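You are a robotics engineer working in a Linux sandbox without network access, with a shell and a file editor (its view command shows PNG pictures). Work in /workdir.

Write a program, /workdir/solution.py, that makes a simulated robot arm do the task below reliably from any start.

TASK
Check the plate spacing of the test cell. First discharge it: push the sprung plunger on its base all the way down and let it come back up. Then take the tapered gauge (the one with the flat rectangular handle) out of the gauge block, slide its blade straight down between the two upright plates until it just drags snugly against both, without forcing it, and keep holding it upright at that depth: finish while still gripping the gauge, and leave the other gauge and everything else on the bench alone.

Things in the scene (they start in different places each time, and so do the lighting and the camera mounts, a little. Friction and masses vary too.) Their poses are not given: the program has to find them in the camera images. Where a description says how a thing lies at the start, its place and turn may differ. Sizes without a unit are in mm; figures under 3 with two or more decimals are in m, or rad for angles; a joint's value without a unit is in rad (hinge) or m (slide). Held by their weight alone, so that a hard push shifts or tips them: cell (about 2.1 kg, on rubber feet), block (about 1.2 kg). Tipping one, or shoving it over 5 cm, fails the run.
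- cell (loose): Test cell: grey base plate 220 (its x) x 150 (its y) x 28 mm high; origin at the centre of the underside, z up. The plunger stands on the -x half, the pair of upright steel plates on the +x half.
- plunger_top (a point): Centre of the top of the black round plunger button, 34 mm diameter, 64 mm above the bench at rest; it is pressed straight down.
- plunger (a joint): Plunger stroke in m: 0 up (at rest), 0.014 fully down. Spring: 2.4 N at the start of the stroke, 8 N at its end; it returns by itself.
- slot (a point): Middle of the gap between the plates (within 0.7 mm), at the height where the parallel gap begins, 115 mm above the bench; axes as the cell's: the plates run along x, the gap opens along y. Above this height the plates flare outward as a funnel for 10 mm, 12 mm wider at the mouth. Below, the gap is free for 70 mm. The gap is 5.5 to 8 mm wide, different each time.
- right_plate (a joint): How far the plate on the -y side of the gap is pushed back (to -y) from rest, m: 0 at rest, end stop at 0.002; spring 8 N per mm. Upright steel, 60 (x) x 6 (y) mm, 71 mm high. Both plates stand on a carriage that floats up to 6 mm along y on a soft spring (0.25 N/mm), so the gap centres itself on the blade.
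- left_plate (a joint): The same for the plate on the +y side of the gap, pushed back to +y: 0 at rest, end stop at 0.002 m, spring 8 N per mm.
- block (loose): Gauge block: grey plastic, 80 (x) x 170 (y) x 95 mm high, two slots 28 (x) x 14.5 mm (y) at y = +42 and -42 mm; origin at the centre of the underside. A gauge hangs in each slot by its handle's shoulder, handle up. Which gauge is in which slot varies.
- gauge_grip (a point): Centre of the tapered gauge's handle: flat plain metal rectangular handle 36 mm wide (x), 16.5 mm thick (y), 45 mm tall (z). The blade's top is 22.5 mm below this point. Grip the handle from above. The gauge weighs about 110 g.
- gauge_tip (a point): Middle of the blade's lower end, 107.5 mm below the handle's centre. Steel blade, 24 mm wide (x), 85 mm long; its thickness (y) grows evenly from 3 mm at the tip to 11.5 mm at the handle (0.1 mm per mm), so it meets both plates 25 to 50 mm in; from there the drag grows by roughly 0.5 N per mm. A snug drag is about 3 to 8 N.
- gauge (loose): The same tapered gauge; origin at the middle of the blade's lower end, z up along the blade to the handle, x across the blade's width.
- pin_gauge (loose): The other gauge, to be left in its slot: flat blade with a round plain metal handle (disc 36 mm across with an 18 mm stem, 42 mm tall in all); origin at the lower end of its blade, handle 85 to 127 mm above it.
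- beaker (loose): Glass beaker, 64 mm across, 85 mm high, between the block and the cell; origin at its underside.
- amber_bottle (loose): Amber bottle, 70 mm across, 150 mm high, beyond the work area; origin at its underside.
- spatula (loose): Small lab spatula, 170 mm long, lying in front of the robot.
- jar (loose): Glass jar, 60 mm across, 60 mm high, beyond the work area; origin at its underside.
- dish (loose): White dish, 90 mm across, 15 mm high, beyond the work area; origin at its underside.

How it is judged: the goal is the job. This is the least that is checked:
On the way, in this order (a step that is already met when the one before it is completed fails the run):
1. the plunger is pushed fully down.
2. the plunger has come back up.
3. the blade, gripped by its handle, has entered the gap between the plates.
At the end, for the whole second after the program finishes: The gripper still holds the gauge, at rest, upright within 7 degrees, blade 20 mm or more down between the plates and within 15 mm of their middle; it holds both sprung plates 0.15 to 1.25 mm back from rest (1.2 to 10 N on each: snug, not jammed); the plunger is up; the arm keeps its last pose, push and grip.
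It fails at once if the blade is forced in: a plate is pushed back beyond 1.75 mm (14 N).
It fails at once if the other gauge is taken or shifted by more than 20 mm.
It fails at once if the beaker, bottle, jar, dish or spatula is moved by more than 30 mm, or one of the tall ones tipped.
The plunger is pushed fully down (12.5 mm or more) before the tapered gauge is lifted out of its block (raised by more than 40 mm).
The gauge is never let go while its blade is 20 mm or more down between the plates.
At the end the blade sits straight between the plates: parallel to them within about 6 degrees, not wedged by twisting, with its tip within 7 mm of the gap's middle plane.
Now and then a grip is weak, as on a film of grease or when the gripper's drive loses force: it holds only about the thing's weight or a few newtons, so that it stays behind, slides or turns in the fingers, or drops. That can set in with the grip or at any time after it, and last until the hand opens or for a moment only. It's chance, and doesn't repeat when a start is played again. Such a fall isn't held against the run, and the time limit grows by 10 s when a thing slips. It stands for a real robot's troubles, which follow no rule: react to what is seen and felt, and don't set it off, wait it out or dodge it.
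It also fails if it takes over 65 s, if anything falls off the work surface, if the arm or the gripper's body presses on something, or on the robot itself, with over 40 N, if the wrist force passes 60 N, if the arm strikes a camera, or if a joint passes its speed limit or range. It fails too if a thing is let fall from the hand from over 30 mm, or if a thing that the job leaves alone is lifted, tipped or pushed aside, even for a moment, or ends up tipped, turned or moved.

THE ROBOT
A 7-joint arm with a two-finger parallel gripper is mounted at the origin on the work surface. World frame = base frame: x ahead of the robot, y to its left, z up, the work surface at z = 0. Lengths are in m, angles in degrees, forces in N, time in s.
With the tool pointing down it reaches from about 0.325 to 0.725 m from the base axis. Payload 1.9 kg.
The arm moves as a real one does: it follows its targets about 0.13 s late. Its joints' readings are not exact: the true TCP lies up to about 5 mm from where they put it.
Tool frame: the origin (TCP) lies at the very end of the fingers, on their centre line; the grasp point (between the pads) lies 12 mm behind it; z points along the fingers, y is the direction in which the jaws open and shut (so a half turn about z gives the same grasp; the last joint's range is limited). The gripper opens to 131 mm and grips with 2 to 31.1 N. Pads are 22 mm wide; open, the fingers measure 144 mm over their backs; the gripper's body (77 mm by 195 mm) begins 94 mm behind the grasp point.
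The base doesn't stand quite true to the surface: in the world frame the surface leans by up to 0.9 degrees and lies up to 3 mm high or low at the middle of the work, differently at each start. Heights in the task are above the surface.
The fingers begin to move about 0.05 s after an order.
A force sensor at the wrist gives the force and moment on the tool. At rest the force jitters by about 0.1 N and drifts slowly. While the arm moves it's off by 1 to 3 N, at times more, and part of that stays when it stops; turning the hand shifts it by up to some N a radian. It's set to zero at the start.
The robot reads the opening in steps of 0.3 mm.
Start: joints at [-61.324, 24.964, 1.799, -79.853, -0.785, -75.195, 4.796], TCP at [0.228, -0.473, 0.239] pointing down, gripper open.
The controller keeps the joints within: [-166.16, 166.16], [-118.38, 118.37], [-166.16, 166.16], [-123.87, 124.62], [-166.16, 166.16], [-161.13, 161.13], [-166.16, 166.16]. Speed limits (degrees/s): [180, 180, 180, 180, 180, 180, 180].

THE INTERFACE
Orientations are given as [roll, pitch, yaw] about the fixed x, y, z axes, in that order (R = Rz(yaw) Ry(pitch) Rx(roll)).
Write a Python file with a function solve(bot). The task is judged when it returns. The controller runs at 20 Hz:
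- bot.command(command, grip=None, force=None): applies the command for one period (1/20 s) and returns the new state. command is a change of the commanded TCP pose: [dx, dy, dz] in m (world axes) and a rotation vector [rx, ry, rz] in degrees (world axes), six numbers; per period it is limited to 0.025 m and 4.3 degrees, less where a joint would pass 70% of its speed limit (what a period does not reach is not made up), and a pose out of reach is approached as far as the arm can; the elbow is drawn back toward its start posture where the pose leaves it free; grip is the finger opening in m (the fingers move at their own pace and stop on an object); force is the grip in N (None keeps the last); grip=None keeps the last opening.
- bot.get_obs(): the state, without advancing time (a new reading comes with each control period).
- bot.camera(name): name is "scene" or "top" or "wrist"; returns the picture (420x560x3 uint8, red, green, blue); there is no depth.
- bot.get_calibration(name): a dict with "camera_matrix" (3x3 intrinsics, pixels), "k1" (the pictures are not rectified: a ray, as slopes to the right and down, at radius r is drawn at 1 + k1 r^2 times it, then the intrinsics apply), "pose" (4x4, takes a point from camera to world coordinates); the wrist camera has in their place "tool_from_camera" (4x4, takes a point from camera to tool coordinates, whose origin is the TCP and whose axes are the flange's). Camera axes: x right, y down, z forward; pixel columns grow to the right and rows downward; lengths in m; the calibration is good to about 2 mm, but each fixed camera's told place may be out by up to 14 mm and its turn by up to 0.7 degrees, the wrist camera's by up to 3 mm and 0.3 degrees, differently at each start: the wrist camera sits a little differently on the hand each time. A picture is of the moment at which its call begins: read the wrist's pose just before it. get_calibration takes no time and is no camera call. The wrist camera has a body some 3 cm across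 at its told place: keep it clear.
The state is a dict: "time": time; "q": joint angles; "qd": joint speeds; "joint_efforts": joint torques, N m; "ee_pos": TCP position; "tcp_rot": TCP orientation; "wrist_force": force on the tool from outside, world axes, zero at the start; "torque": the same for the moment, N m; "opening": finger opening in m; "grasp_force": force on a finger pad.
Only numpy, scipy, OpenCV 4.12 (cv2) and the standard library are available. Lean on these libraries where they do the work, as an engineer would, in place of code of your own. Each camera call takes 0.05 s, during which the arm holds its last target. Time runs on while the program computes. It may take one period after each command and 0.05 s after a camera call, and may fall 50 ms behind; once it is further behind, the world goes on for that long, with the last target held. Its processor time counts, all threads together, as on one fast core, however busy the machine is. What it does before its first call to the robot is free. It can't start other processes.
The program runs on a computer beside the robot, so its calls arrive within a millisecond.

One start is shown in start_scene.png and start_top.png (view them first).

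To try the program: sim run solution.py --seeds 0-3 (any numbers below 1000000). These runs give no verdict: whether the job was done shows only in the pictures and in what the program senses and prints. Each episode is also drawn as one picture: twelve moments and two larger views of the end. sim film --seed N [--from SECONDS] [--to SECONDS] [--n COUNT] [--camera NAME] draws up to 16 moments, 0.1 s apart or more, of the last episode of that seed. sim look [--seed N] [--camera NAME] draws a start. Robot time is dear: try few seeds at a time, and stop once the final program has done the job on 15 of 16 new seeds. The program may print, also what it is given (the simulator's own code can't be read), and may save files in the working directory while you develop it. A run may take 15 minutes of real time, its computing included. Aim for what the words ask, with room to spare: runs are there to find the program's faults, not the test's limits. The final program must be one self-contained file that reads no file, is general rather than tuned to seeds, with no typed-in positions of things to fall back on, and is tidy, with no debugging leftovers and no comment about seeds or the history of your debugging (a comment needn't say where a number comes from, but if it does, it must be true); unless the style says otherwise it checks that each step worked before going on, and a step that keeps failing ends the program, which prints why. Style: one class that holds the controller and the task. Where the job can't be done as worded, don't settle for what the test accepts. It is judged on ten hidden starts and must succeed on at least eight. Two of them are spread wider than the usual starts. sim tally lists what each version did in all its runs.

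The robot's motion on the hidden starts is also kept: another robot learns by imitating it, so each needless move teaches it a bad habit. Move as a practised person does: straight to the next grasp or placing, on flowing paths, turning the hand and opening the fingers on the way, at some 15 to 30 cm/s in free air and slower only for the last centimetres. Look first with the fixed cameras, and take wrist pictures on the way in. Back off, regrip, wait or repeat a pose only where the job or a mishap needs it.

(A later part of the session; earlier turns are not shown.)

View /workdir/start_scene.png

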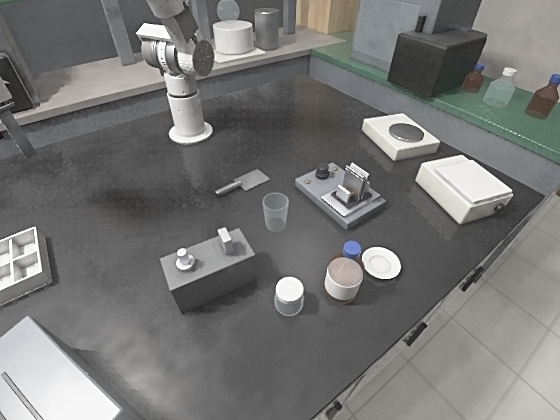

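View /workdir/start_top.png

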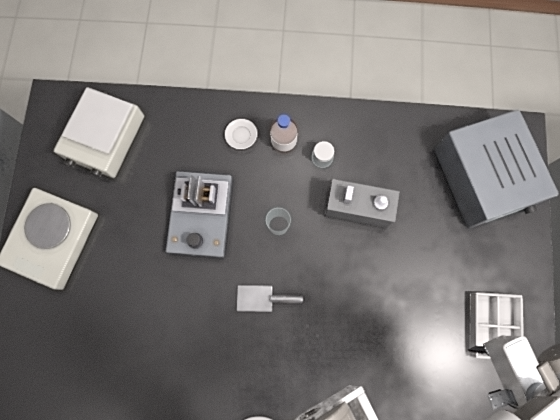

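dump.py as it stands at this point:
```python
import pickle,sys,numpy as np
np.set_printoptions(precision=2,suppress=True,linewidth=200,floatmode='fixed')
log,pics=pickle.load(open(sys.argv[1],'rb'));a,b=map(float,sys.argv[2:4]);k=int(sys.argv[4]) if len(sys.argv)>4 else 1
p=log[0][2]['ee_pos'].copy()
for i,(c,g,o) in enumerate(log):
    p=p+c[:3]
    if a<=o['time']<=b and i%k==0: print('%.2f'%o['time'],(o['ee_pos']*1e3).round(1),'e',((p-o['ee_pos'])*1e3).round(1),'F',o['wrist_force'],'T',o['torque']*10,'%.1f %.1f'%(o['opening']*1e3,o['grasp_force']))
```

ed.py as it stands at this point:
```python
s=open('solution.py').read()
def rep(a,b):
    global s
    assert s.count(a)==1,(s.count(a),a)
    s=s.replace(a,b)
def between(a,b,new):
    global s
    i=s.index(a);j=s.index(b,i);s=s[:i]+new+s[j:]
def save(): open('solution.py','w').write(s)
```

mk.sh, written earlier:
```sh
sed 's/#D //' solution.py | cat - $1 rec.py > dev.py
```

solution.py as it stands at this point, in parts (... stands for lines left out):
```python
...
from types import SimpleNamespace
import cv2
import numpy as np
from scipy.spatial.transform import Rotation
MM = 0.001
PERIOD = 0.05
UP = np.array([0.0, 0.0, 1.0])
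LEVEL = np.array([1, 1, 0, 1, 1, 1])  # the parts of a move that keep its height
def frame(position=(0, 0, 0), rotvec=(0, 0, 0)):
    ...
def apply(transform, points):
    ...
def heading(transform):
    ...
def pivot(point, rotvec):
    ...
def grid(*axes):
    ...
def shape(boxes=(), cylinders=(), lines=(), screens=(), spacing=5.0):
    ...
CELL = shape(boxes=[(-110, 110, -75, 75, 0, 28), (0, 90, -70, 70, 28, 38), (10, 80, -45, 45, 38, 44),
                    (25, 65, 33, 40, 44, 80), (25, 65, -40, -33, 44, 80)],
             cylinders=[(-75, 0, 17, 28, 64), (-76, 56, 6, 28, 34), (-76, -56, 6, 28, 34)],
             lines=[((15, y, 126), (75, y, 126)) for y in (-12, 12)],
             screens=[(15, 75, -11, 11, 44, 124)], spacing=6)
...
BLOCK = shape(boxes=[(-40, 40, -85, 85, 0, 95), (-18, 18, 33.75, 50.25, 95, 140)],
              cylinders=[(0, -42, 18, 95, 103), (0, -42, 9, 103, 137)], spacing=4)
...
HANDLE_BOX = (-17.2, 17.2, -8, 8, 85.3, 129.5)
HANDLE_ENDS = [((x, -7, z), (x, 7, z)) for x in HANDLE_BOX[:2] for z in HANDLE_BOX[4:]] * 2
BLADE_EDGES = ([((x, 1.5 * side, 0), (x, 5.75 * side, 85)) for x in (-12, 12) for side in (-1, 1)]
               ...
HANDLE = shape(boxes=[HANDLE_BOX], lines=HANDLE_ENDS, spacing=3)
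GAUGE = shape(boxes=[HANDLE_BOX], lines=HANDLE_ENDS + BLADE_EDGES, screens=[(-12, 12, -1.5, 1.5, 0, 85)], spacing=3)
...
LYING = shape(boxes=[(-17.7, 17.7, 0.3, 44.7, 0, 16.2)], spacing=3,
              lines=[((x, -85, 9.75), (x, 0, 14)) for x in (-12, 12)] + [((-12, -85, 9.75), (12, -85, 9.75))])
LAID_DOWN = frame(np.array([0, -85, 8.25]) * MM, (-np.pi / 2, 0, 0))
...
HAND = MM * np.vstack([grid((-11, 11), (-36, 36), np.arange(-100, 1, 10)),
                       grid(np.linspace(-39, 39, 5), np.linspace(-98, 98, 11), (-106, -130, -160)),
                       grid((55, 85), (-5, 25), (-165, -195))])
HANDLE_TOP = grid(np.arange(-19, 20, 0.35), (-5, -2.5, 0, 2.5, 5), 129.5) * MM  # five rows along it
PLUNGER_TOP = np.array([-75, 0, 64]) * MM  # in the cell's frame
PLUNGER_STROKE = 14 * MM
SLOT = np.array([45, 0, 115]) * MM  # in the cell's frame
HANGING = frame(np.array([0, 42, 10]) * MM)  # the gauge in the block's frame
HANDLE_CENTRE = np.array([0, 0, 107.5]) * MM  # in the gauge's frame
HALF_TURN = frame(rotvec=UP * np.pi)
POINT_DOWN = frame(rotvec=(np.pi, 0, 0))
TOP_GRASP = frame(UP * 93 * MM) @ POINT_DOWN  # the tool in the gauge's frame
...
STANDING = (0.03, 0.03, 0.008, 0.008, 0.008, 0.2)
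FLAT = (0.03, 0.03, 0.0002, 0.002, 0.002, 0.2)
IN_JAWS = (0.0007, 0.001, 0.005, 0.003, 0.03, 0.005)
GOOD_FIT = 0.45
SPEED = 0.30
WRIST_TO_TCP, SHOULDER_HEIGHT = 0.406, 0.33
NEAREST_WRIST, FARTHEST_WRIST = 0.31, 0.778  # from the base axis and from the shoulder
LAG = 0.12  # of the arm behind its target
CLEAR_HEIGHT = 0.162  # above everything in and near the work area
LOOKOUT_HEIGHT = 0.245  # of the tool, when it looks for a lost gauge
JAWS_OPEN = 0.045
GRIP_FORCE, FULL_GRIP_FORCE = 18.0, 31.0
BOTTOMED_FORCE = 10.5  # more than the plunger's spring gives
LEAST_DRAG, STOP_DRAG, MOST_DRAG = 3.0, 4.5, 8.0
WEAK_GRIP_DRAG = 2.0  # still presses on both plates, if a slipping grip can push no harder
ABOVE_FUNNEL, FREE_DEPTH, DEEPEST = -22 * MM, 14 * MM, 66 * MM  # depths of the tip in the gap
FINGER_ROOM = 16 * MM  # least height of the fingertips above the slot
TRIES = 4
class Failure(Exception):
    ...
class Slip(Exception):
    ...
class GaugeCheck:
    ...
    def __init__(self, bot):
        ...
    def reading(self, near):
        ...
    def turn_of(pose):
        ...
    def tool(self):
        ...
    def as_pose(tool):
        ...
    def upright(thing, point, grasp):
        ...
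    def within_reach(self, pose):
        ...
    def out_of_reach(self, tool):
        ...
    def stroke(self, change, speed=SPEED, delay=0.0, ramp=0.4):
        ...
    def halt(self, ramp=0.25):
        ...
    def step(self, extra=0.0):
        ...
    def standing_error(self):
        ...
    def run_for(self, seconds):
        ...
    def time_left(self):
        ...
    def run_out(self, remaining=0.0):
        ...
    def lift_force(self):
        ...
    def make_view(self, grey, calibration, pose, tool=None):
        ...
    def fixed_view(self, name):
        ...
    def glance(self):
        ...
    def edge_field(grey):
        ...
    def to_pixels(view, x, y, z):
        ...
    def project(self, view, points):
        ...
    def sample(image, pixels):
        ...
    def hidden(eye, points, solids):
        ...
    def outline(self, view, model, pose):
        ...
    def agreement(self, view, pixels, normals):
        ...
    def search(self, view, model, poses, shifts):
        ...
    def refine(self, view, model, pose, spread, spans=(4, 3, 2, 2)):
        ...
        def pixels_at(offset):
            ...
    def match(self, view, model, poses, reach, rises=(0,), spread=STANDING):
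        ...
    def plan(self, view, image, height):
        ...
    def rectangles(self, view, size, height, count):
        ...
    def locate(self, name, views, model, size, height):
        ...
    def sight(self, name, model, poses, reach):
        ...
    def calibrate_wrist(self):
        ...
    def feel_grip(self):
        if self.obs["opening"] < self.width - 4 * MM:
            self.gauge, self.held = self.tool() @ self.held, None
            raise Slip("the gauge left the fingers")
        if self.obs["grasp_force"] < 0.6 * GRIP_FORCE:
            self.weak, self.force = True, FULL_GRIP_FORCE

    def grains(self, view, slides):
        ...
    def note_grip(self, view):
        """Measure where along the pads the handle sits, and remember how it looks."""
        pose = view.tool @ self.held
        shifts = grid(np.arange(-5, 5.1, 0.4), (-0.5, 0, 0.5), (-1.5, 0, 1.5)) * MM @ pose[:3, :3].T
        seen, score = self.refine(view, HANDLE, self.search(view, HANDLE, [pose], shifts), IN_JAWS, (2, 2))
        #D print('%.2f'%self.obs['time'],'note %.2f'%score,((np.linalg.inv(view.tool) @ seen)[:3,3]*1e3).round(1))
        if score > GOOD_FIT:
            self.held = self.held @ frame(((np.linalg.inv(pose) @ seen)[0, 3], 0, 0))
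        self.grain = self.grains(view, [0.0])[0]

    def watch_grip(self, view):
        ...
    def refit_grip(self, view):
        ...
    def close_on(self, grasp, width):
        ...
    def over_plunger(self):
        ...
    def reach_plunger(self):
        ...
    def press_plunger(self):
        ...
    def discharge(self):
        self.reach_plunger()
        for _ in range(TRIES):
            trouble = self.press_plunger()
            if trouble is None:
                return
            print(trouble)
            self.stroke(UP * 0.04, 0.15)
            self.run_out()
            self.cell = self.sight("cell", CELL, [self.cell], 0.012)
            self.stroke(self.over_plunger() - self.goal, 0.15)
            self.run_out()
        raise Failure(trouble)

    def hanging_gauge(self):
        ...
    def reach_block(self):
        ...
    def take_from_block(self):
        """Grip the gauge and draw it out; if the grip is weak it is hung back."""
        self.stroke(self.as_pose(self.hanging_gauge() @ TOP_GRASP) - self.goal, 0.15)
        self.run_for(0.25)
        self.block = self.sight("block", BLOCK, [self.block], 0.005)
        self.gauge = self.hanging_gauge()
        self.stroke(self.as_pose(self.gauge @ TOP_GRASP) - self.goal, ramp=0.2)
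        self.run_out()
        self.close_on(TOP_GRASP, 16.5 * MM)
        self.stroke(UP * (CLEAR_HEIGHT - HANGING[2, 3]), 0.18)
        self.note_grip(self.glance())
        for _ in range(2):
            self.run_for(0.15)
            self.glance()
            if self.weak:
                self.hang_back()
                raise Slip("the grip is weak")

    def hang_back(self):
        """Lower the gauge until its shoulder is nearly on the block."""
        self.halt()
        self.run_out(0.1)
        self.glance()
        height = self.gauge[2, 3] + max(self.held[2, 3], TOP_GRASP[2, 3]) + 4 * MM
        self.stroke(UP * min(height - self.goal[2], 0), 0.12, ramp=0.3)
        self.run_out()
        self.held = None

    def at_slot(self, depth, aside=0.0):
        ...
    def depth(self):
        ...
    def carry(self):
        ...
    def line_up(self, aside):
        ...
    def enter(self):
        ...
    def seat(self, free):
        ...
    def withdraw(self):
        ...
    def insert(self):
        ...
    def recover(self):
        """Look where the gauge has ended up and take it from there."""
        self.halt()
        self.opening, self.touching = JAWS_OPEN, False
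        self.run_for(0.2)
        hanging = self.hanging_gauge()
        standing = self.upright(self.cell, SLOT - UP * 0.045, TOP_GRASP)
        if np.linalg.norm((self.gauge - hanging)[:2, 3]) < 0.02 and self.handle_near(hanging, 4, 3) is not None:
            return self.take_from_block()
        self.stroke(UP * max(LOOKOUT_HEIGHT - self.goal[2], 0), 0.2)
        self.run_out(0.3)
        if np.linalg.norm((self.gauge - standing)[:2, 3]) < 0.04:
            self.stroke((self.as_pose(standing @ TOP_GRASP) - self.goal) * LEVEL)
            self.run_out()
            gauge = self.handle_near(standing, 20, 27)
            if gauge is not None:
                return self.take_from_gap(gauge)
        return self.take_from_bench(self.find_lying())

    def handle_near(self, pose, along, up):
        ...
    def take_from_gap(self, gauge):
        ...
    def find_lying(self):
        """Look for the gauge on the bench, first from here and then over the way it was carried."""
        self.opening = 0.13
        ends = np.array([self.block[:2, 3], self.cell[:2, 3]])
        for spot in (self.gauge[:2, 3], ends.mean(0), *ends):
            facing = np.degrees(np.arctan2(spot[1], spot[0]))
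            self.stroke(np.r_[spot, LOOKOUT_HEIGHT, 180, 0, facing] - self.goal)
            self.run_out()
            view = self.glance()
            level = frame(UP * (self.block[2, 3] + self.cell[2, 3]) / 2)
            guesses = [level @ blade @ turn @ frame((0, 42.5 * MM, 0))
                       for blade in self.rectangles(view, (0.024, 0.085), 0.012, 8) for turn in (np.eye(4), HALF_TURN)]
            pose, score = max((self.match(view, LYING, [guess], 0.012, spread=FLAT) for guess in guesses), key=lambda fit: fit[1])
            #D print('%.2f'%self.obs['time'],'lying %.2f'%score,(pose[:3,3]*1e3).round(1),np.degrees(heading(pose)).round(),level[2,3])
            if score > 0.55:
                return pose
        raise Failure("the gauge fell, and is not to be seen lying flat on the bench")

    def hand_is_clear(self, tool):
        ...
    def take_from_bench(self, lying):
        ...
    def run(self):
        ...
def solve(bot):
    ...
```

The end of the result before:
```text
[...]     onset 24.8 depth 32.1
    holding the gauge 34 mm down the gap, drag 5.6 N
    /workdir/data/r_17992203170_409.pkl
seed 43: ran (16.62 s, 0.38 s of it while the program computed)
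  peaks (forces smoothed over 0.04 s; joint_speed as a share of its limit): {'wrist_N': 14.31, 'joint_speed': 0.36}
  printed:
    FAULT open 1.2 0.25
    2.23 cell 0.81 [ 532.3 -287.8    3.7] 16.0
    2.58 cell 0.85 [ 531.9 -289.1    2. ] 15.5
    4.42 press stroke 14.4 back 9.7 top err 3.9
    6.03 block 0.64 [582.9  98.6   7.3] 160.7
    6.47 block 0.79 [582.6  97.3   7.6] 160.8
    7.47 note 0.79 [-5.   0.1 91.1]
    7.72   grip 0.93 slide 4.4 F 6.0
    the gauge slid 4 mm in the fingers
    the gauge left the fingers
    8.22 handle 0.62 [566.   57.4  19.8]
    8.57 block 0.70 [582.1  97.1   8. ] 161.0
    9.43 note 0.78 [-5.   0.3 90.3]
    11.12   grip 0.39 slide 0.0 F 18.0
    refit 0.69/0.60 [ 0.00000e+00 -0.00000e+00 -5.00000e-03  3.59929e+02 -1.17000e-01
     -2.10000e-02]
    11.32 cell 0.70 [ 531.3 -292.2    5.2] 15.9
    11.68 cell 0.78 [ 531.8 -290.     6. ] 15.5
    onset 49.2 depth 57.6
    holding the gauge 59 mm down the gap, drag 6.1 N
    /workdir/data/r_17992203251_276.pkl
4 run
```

```bash
cd /workdir; python3 dump.py data/r_17992203251_276.pkl 7.1 9.7
```

View /workdir/pics/film_57_40.png

```bash
cd /workdir; ls -t pics | head -5
```

```text
7.12 [568.60  57.50 111.60] e [ 1.30  1.40 -7.10] F [ 0.18 -0.10  0.01] T [-0.00 -0.22 -0.01] 44.9 0.0
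7.17 [568.80  57.60 110.50] e [ 1.10  1.30 -6.00] F [-0.35  0.32 -0.32] T [ 0.06 -0.20 -0.03] 44.9 0.0
7.22 [569.00  57.80 110.20] e [ 0.80  1.10 -5.70] F [-0.57  0.10  0.03] T [ 0.13 -0.22 -0.06] 40.3 0.0
7.28 [569.20  57.80 110.10] e [ 0.70  1.10 -5.60] F [-0.58  0.12  0.10] T [ 0.13 -0.31  0.03] 31.8 0.0
7.33 [569.30  57.90 110.10] e [ 0.60  1.00 -5.60] F [-0.64  0.16  0.05] T [ 0.10 -0.20  0.03] 21.6 0.0
7.38 [569.30  58.00 110.00] e [ 0.60  0.90 -5.50] F [-0.51  0.23  0.61] T [ 0.11 -0.02  0.08] 16.4 18.0
7.42 [569.30  58.10 110.00] e [ 0.60  0.80 -5.50] F [-0.57  0.23  0.90] T [ 0.27 -0.14  0.00] 16.4 18.0
7.47 [569.30  58.10 110.10] e [ 0.50  0.80 -5.10] F [-0.51  0.20  1.28] T [ 0.34 -0.16  0.04] 16.4 18.0
7.58 [569.30  58.10 110.00] e [ 0.50  0.80 -2.40] F [-0.28  0.12  1.02] T [ 0.14 -0.75 -0.03] 16.4 7.3
7.62 [569.00  58.10 110.00] e [0.70 0.80 1.30] F [ 0.16  0.20 -0.12] T [ 0.26 -1.50 -0.00] 16.4 6.1
7.67 [567.50  58.00 110.50] e [2.20 0.70 6.30] F [-0.55  0.46 -1.01] T [ 0.21 -0.31  0.08] 16.4 6.0
7.72 [566.90  58.00 113.20] e [ 3.00  0.70 14.60] F [-1.12 -0.09 -1.38] T [ 0.66 -0.37  0.15] 16.4 6.0
7.83 [568.40  57.50 126.50] e [ 1.60  1.20 16.30] F [-0.79 -0.46 -0.41] T [-0.45 -0.27  0.04] 16.4 6.0
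7.88 [568.60  57.40 133.70] e [ 1.40  1.30 16.20] F [-0.48 -0.45 -1.07] T [ 0.13 -0.58  0.02] 16.4 6.0
7.92 [568.40  57.70 141.70] e [ 1.70  1.10 11.90] F [-0.38 -0.01 -1.33] T [ 0.12 -0.07  0.09] 16.2 5.9
7.97 [569.60  57.90 150.50] e [0.40 0.90 4.40] F [0.25 0.79 0.47] T [ 0.11 -0.31  0.14] 6.3 0.0
8.03 [570.60  57.80 156.80] e [-0.60  0.90 -0.70] F [-0.63  0.57  1.64] T [ 0.14 -0.51  0.21] 2.2 0.0
8.07 [570.10  57.80 159.30] e [-0.30  0.90 -2.30] F [-0.52 -0.13  0.82] T [-0.03 -0.31  0.06] 6.9 0.0
8.12 [569.10  57.90 160.10] e [ 0.60  0.80 -2.40] F [-0.86  0.48 -0.07] T [-0.04 -0.19  0.08] 15.3 0.0
8.18 [568.50  58.00 160.70] e [ 1.10  0.70 -2.80] F [-0.74  0.36 -0.02] T [ 0.09 -0.26  0.09] 25.5 0.0
8.22 [568.50  57.90 161.50] e [ 1.10  0.80 -3.50] F [-0.35  0.08  0.11] T [ 0.15 -0.23 -0.05] 35.9 0.0
8.32 [568.50  57.90 162.30] e [ 1.10  0.80 -4.50] F [-0.42  0.38  0.25] T [-0.03 -0.23  0.03] 43.8 0.0
8.38 [568.50  58.00 162.30] e [ 1.20  0.70 -5.50] F [-0.77  0.33  0.11] T [ 0.06 -0.22 -0.02] 44.7 0.0
8.43 [568.50  58.00 162.30] e [ 1.20  0.60 -7.50] F [-0.62  0.19  0.06] T [ 0.05 -0.20  0.06] 44.9 0.0
8.47 [569.00  58.10 162.20] e [  0.70   0.50 -10.70] F [-0.54  0.65 -0.05] T [ 0.13 -0.22 -0.09] 44.9 0.0
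8.53 [569.70  58.00 161.30] e [ -0.10   0.50 -14.30] F [-0.58  0.15  0.39] T [ 0.04 -0.39  0.03] 44.9 0.0
8.57 [569.80  57.60 158.60] e [ -0.30   0.90 -20.30] F [-0.45 -0.03  0.46] T [ 0.08 -0.17  0.09] 44.9 0.0
8.68 [568.70  57.40 147.90] e [  0.70   1.10 -19.30] F [-0.53  0.36  0.53] T [ 0.08 -0.05  0.03] 44.9 0.0
8.72 [568.50  57.50 142.60] e [  0.80   1.00 -20.40] F [-1.06  0.59  0.63] T [ 0.09 -0.07  0.09] 44.9 0.0
8.78 [569.10  57.60 137.00] e [  0.20   0.90 -20.20] F [-0.92 -0.04 -0.13] T [ 0.10 -0.42  0.03] 44.9 0.0
8.82 [568.60  57.60 130.20] e [  0.50   0.80 -17.90] F [-0.40 -0.31  0.30] T [ 0.08 -0.28  0.17] 44.9 0.0
8.88 [567.90  57.50 123.90] e [  1.20   0.80 -14.80] F [-0.08 -0.27  0.03] T [ 0.08 -0.14 -0.00] 44.9 0.0
8.93 [567.60  57.50 119.00] e [  1.50   0.80 -12.00] F [-0.65  0.63  0.21] T [ 0.18 -0.18  0.10] 44.9 0.0
8.97 [567.70  57.50 115.50] e [ 1.50  0.80 -9.50] F [-0.28 -0.47 -0.08] T [ 0.20 -0.15  0.04] 44.9 0.0
9.03 [567.80  57.50 113.20] e [ 1.40  0.80 -7.50] F [ 0.28  0.41 -0.36] T [ 0.11 -0.08  0.05] 44.9 0.0
9.07 [568.00  57.40 111.80] e [ 1.30  0.90 -6.10] F [-0.11  0.35 -0.15] T [ 0.01 -0.15 -0.04] 44.9 0.0
9.12 [568.20  57.50 111.20] e [ 1.10  0.90 -5.50] F [-0.70  0.21  0.04] T [-0.04 -0.38 -0.02] 44.9 0.0
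9.18 [568.40  57.50 111.10] e [ 0.90  0.80 -5.40] F [-0.58  0.38  0.22] T [ 0.00 -0.32  0.09] 40.3 0.0
9.22 [568.60  57.50 111.10] e [ 0.70  0.80 -5.40] F [-0.54  0.25  0.17] T [ 0.23 -0.23  0.05] 31.8 0.0
9.28 [568.60  57.50 111.10] e [ 0.70  0.80 -5.40] F [-0.53  0.22  0.26] T [ 0.21 -0.24  0.17] 21.6 0.0
9.32 [568.60  57.50 111.00] e [ 0.70  0.80 -5.40] F [-0.69  0.20  0.46] T [ 0.09 -0.16  0.09] 16.4 18.0
9.38 [568.60  57.50 111.00] e [ 0.70  0.80 -5.40] F [-0.91  0.10  0.52] T [0.00 0.05 0.01] 16.4 18.0
9.43 [568.60  57.50 111.00] e [ 0.70  0.90 -4.90] F [-0.79  0.00  0.91] T [ 0.18 -0.10  0.03] 16.4 18.0
9.53 [568.60  57.50 111.00] e [ 0.70  0.90 -2.30] F [-0.67  0.18  0.74] T [ 0.09 -0.30  0.05] 16.4 18.0
9.57 [568.40  57.50 111.00] e [0.90 0.80 1.40] F [ 0.15 -0.04 -0.77] T [ 0.13 -1.27  0.07] 16.4 18.0
9.62 [567.40  57.40 111.40] e [1.90 0.90 6.40] F [ 0.57 -0.69 -2.84] T [-0.46 -3.76  0.16] 16.4 18.0
9.68 [567.30  57.10 114.30] e [ 2.00  1.20 14.50] F [ 0.34 -0.17 -2.71] T [-0.80 -3.74  0.04] 16.4 18.0
```

```text
The path /workdir/pics/film_57_40.png does not exist. Please provide a valid path.
```

```text
film_60_43.png
film_60_42.png
film_60_41.png
film_60_40.png
film_56_35.png
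```

```bash
cd /workdir; python3 - <<'E'
from ed import *
rep('''        for _ in range(2):
            self.run_for(0.15)
            self.glance()
''','''        for advance in (self.step, self.step, self.step, self.glance) * 2:
            advance()
''')
rep('''            raise Slip("the gauge left the fingers")''','''            self.halt(0.15)
            self.stroke(UP * 12 * MM, ramp=0.1)  # the shut fingers must not land on it
            raise Slip("the gauge left the fingers")''')
rep('''        self.halt()
        self.opening, self.touching = JAWS_OPEN, False
''','''        self.run_out()
        self.opening, self.touching = JAWS_OPEN, False
''')
rep("        self.halt()\n        self.run_out()\n        raise Failure(\"the gauge keeps","        self.run_out()\n        raise Failure(\"the gauge keeps")
rep("if score > 0.55:","if score > 0.65:")
rep("np.arange(-5, 5.1, 0.4)","np.arange(-7, 7.1, 0.4)")
save()
E
cp pics/film_60_40.png m.png; sh mk.sh; sim run dev.py --seeds 19,34,44-49 | grep -v "drawn\|pads"
```

View /workdir/m.png

```text
seed 19: ran (15.99 s, 0.39 s of it while the program computed)
  peaks (forces smoothed over 0.04 s; joint_speed as a share of its limit): {'wrist_N': 13.46, 'joint_speed': 0.25}
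  printed:
    3.44 cell 0.73 [4.304e+02 3.246e+02 3.000e-01] -20.2
    3.79 cell 0.81 [430.5 323.5  -2.3] -20.3
    5.54 press stroke 14.2 back 10.5 top err 5.5
    7.54 block 0.63 [ 446.3 -190.1    9.4] -19.9
    7.99 block 0.77 [ 444.  -188.6    4.4] -20.9
    8.99 note 0.70 [-3.7  0.7 90.6]
    11.19 cell 0.66 [431.  322.1  19.1] -20.3
    11.54 cell 0.84 [430.8 323.1   4.7] -20.4
    onset 38.0 depth 46.7
    holding the gauge 48 mm down the gap, drag 5.7 N
    /workdir/data/r_17992204101_268.pkl
seed 34: ran (16.67 s, 0.37 s of it while the program computed)
  peaks (forces smoothed over 0.04 s; joint_speed as a share of its limit): {'wrist_N': 14.27, 'joint_speed': 0.39}
  printed:
    2.02 cell 0.80 [ 623.3 -235.5   -4.8] 7.0
    2.37 cell 0.86 [ 623.4 -235.2   -4.1] 7.0
    4.32 press stroke 15.0 back 9.3 top err 2.8
    6.17 block 0.78 [511.4 261.6   2.7] -173.9
    6.62 block 0.84 [511.4 262.6   3.5] -174.0
    7.67 note 0.71 [-3.1  0.5 91. ]
    7.97   grip 0.95 slide 4.8 F 7.3
    the gauge slid 5 mm in the fingers
    the grip is weak
    8.87 handle 0.73 [513.  220.5  10.3]
    9.22 block 0.79 [511.  263.2   3.2] -174.1
    10.07 note 0.70 [-1.9  0.8 89.6]
    12.37 cell 0.78 [ 6.239e+02 -2.357e+02 -6.000e-01] 7.0
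    12.72 cell 0.82 [ 623.3 -235.7   -1.2] 7.1
    onset 29.4 depth 36.2
    holding the gauge 38 mm down the gap, drag 6.0 N
    /workdir/data/r_17992204118_279.pkl
seed 44: ran (16.56 s, 0.26 s of it while the program computed)
  peaks (forces smoothed over 0.04 s; joint_speed as a share of its limit): {'wrist_N': 14.79, 'joint_speed': 0.25}
  printed:
    2.21 cell 0.74 [ 547.6 -194.9   -0.6] 22.2
    2.56 cell 0.80 [ 547.8 -197.3   -1.1] 21.6
    4.56 press stroke 14.8 back 9.9 top err 3.5
    7.01 block 0.73 [ 4.485e+02  3.746e+02 -1.000e-01] 24.1
    7.46 block 0.77 [449.3 372.5   0.5] 23.9
    8.51 note 0.61 [-0.2  0.7 93.7]
    11.26 cell 0.70 [ 547.4 -199.3    7.6] 21.3
    11.61 cell 0.79 [ 547.5 -198.6    4.8] 21.4
    onset 48.3 depth 57.3
    holding the gauge 59 mm down the gap, drag 5.9 N
    /workdir/data/r_17992204129_280.pkl
seed 45: ran (14.05 s, 0.4 s of it while the program computed)
  peaks (forces smoothed over 0.04 s; joint_speed as a share of its limit): {'wrist_N': 12.8, 'joint_speed': 0.47}
  printed:
    2.20 cell 0.84 [ 538.8 -137.3    1.1] 14.3
    2.55 cell 0.86 [ 539.  -136.9    1.2] 14.3
    4.40 press stroke 14.6 back 10.7 top err 3.4
    5.80 block 0.68 [600.6 178.    5.1] 154.4
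    6.25 block 0.72 [601.1 178.3   6.6] 154.4
    7.30 note 0.71 [-1.1  0.2 95.1]
    8.90 cell 0.81 [ 538.4 -137.3    3.5] 14.3
    9.25 cell 0.78 [ 538.5 -137.7    3.1] 14.3
    onset 45.3 depth 54.9
    holding the gauge 57 mm down the gap, drag 4.8 N
    /workdir/data/r_17992204014_230.pkl
seed 46: ran (14.99 s, 0.34 s of it while the program computed)
  peaks (forces smoothed over 0.04 s; joint_speed as a share of its limit): {'wrist_N': 13.65, 'joint_speed': 0.23}
  printed:
    1.94 cell 0.80 [ 5.827e+02 -2.705e+02  5.000e-01] 5.7
    2.29 cell 0.86 [ 582.9 -270.6    1.3] 5.7
    4.24 press stroke 15.2 back 9.6 top err 2.6
    6.59 block 0.80 [585.3 297.    0.8] 22.7
    7.04 block 0.70 [586.3 297.5   1.5] 22.5
    8.09 note 0.62 [-3.4 -0.  94.7]
    10.79 cell 0.79 [ 583.1 -271.1    2.8] 5.8
    11.14 cell 0.80 [ 582.6 -271.     2.8] 5.7
    onset 26.3 depth 34.5
    holding the gauge 36 mm down the gap, drag 5.9 N
    /workdir/data/r_17992204295_249.pkl
seed 47: ran (13.35 s, 0.25 s of it while the program computed)
  peaks (forces smoothed over 0.04 s; joint_speed as a share of its limit): {'wrist_N': 15.53, 'joint_speed': 0.31}
  printed:
    1.90 cell 0.66 [ 598.2 -193.6   -4.1] -18.0
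    2.25 cell 0.80 [ 597.2 -195.2   -7.8] -17.9
    4.05 press stroke 15.3 back 9.4 top err 8.7
    5.15 block 0.68 [536.1  95.8   3.8] 166.4
    5.60 block 0.76 [536.8  93.1   3.8] 166.5
    6.65 note 0.68 [-0.8  0.2 93.5]
    8.30 cell 0.64 [ 597.4 -197.8    4.7] -18.2
    8.65 cell 0.80 [ 595.9 -197.3    3.5] -18.2
    onset 45.2 depth 52.5
    holding the gauge 54 mm down the gap, drag 6.0 N
    /workdir/data/r_17992204394_219.pkl
seed 48: ran (14.07 s, 0.28 s of it while the program computed)
  peaks (forces smoothed over 0.04 s; joint_speed as a share of its limit): {'wrist_N': 14.08, 'joint_speed': 0.28}
  printed:
    1.98 cell 0.80 [ 440.1 -249.5   -1.5] 8.9
    2.33 cell 0.83 [ 440.1 -249.1   -1.2] 8.9
    4.17 press stroke 15.2 back 10.8 top err 3.3
    5.83 block 0.76 [531.6 149.3  -0.9] -164.8
    6.28 block 0.79 [ 5.319e+02  1.502e+02 -4.000e-01] -164.9
    7.33 note 0.73 [-3.5  0.  93.7]
    9.03   grip 0.51 slide 0.0 F 18.0
    9.12 cell 0.82 [ 4.405e+02 -2.495e+02 -1.000e-01] 8.9
    9.47 cell 0.81 [ 440.4 -249.3    0.6] 8.7
    onset 43.9 depth 51.4
    holding the gauge 53 mm down the gap, drag 5.8 N
    /workdir/data/r_17992204378_233.pkl
seed 49: ran (14.4 s, 0.6 s of it while the program computed)
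  peaks (forces smoothed over 0.04 s; joint_speed as a share of its limit): {'wrist_N': 14.11, 'joint_speed': 0.23}
  printed:
    2.20 cell 0.77 [ 531.3 -304.1   -1.9] 5.8
    2.55 cell 0.79 [ 530.8 -304.9   -4.5] 5.8
    4.45 press stroke 15.6 back 9.9 top err 4.6
    6.40 block 0.70 [582.5 186.   12.3] -137.7
    6.85 block 0.77 [582.5 185.1  10. ] -137.7
    7.85 note 0.71 [-3.8 -0.  94.6]
    10.05 cell 0.68 [ 530.1 -307.3    5.5] 5.7
    10.40 cell 0.81 [ 529.9 -306.1    1.2] 5.7
    onset 28.5 depth 37.2
    holding the gauge 39 mm down the gap, drag 5.7 N
    /workdir/data/r_17992204416_233.pkl
8 run
```

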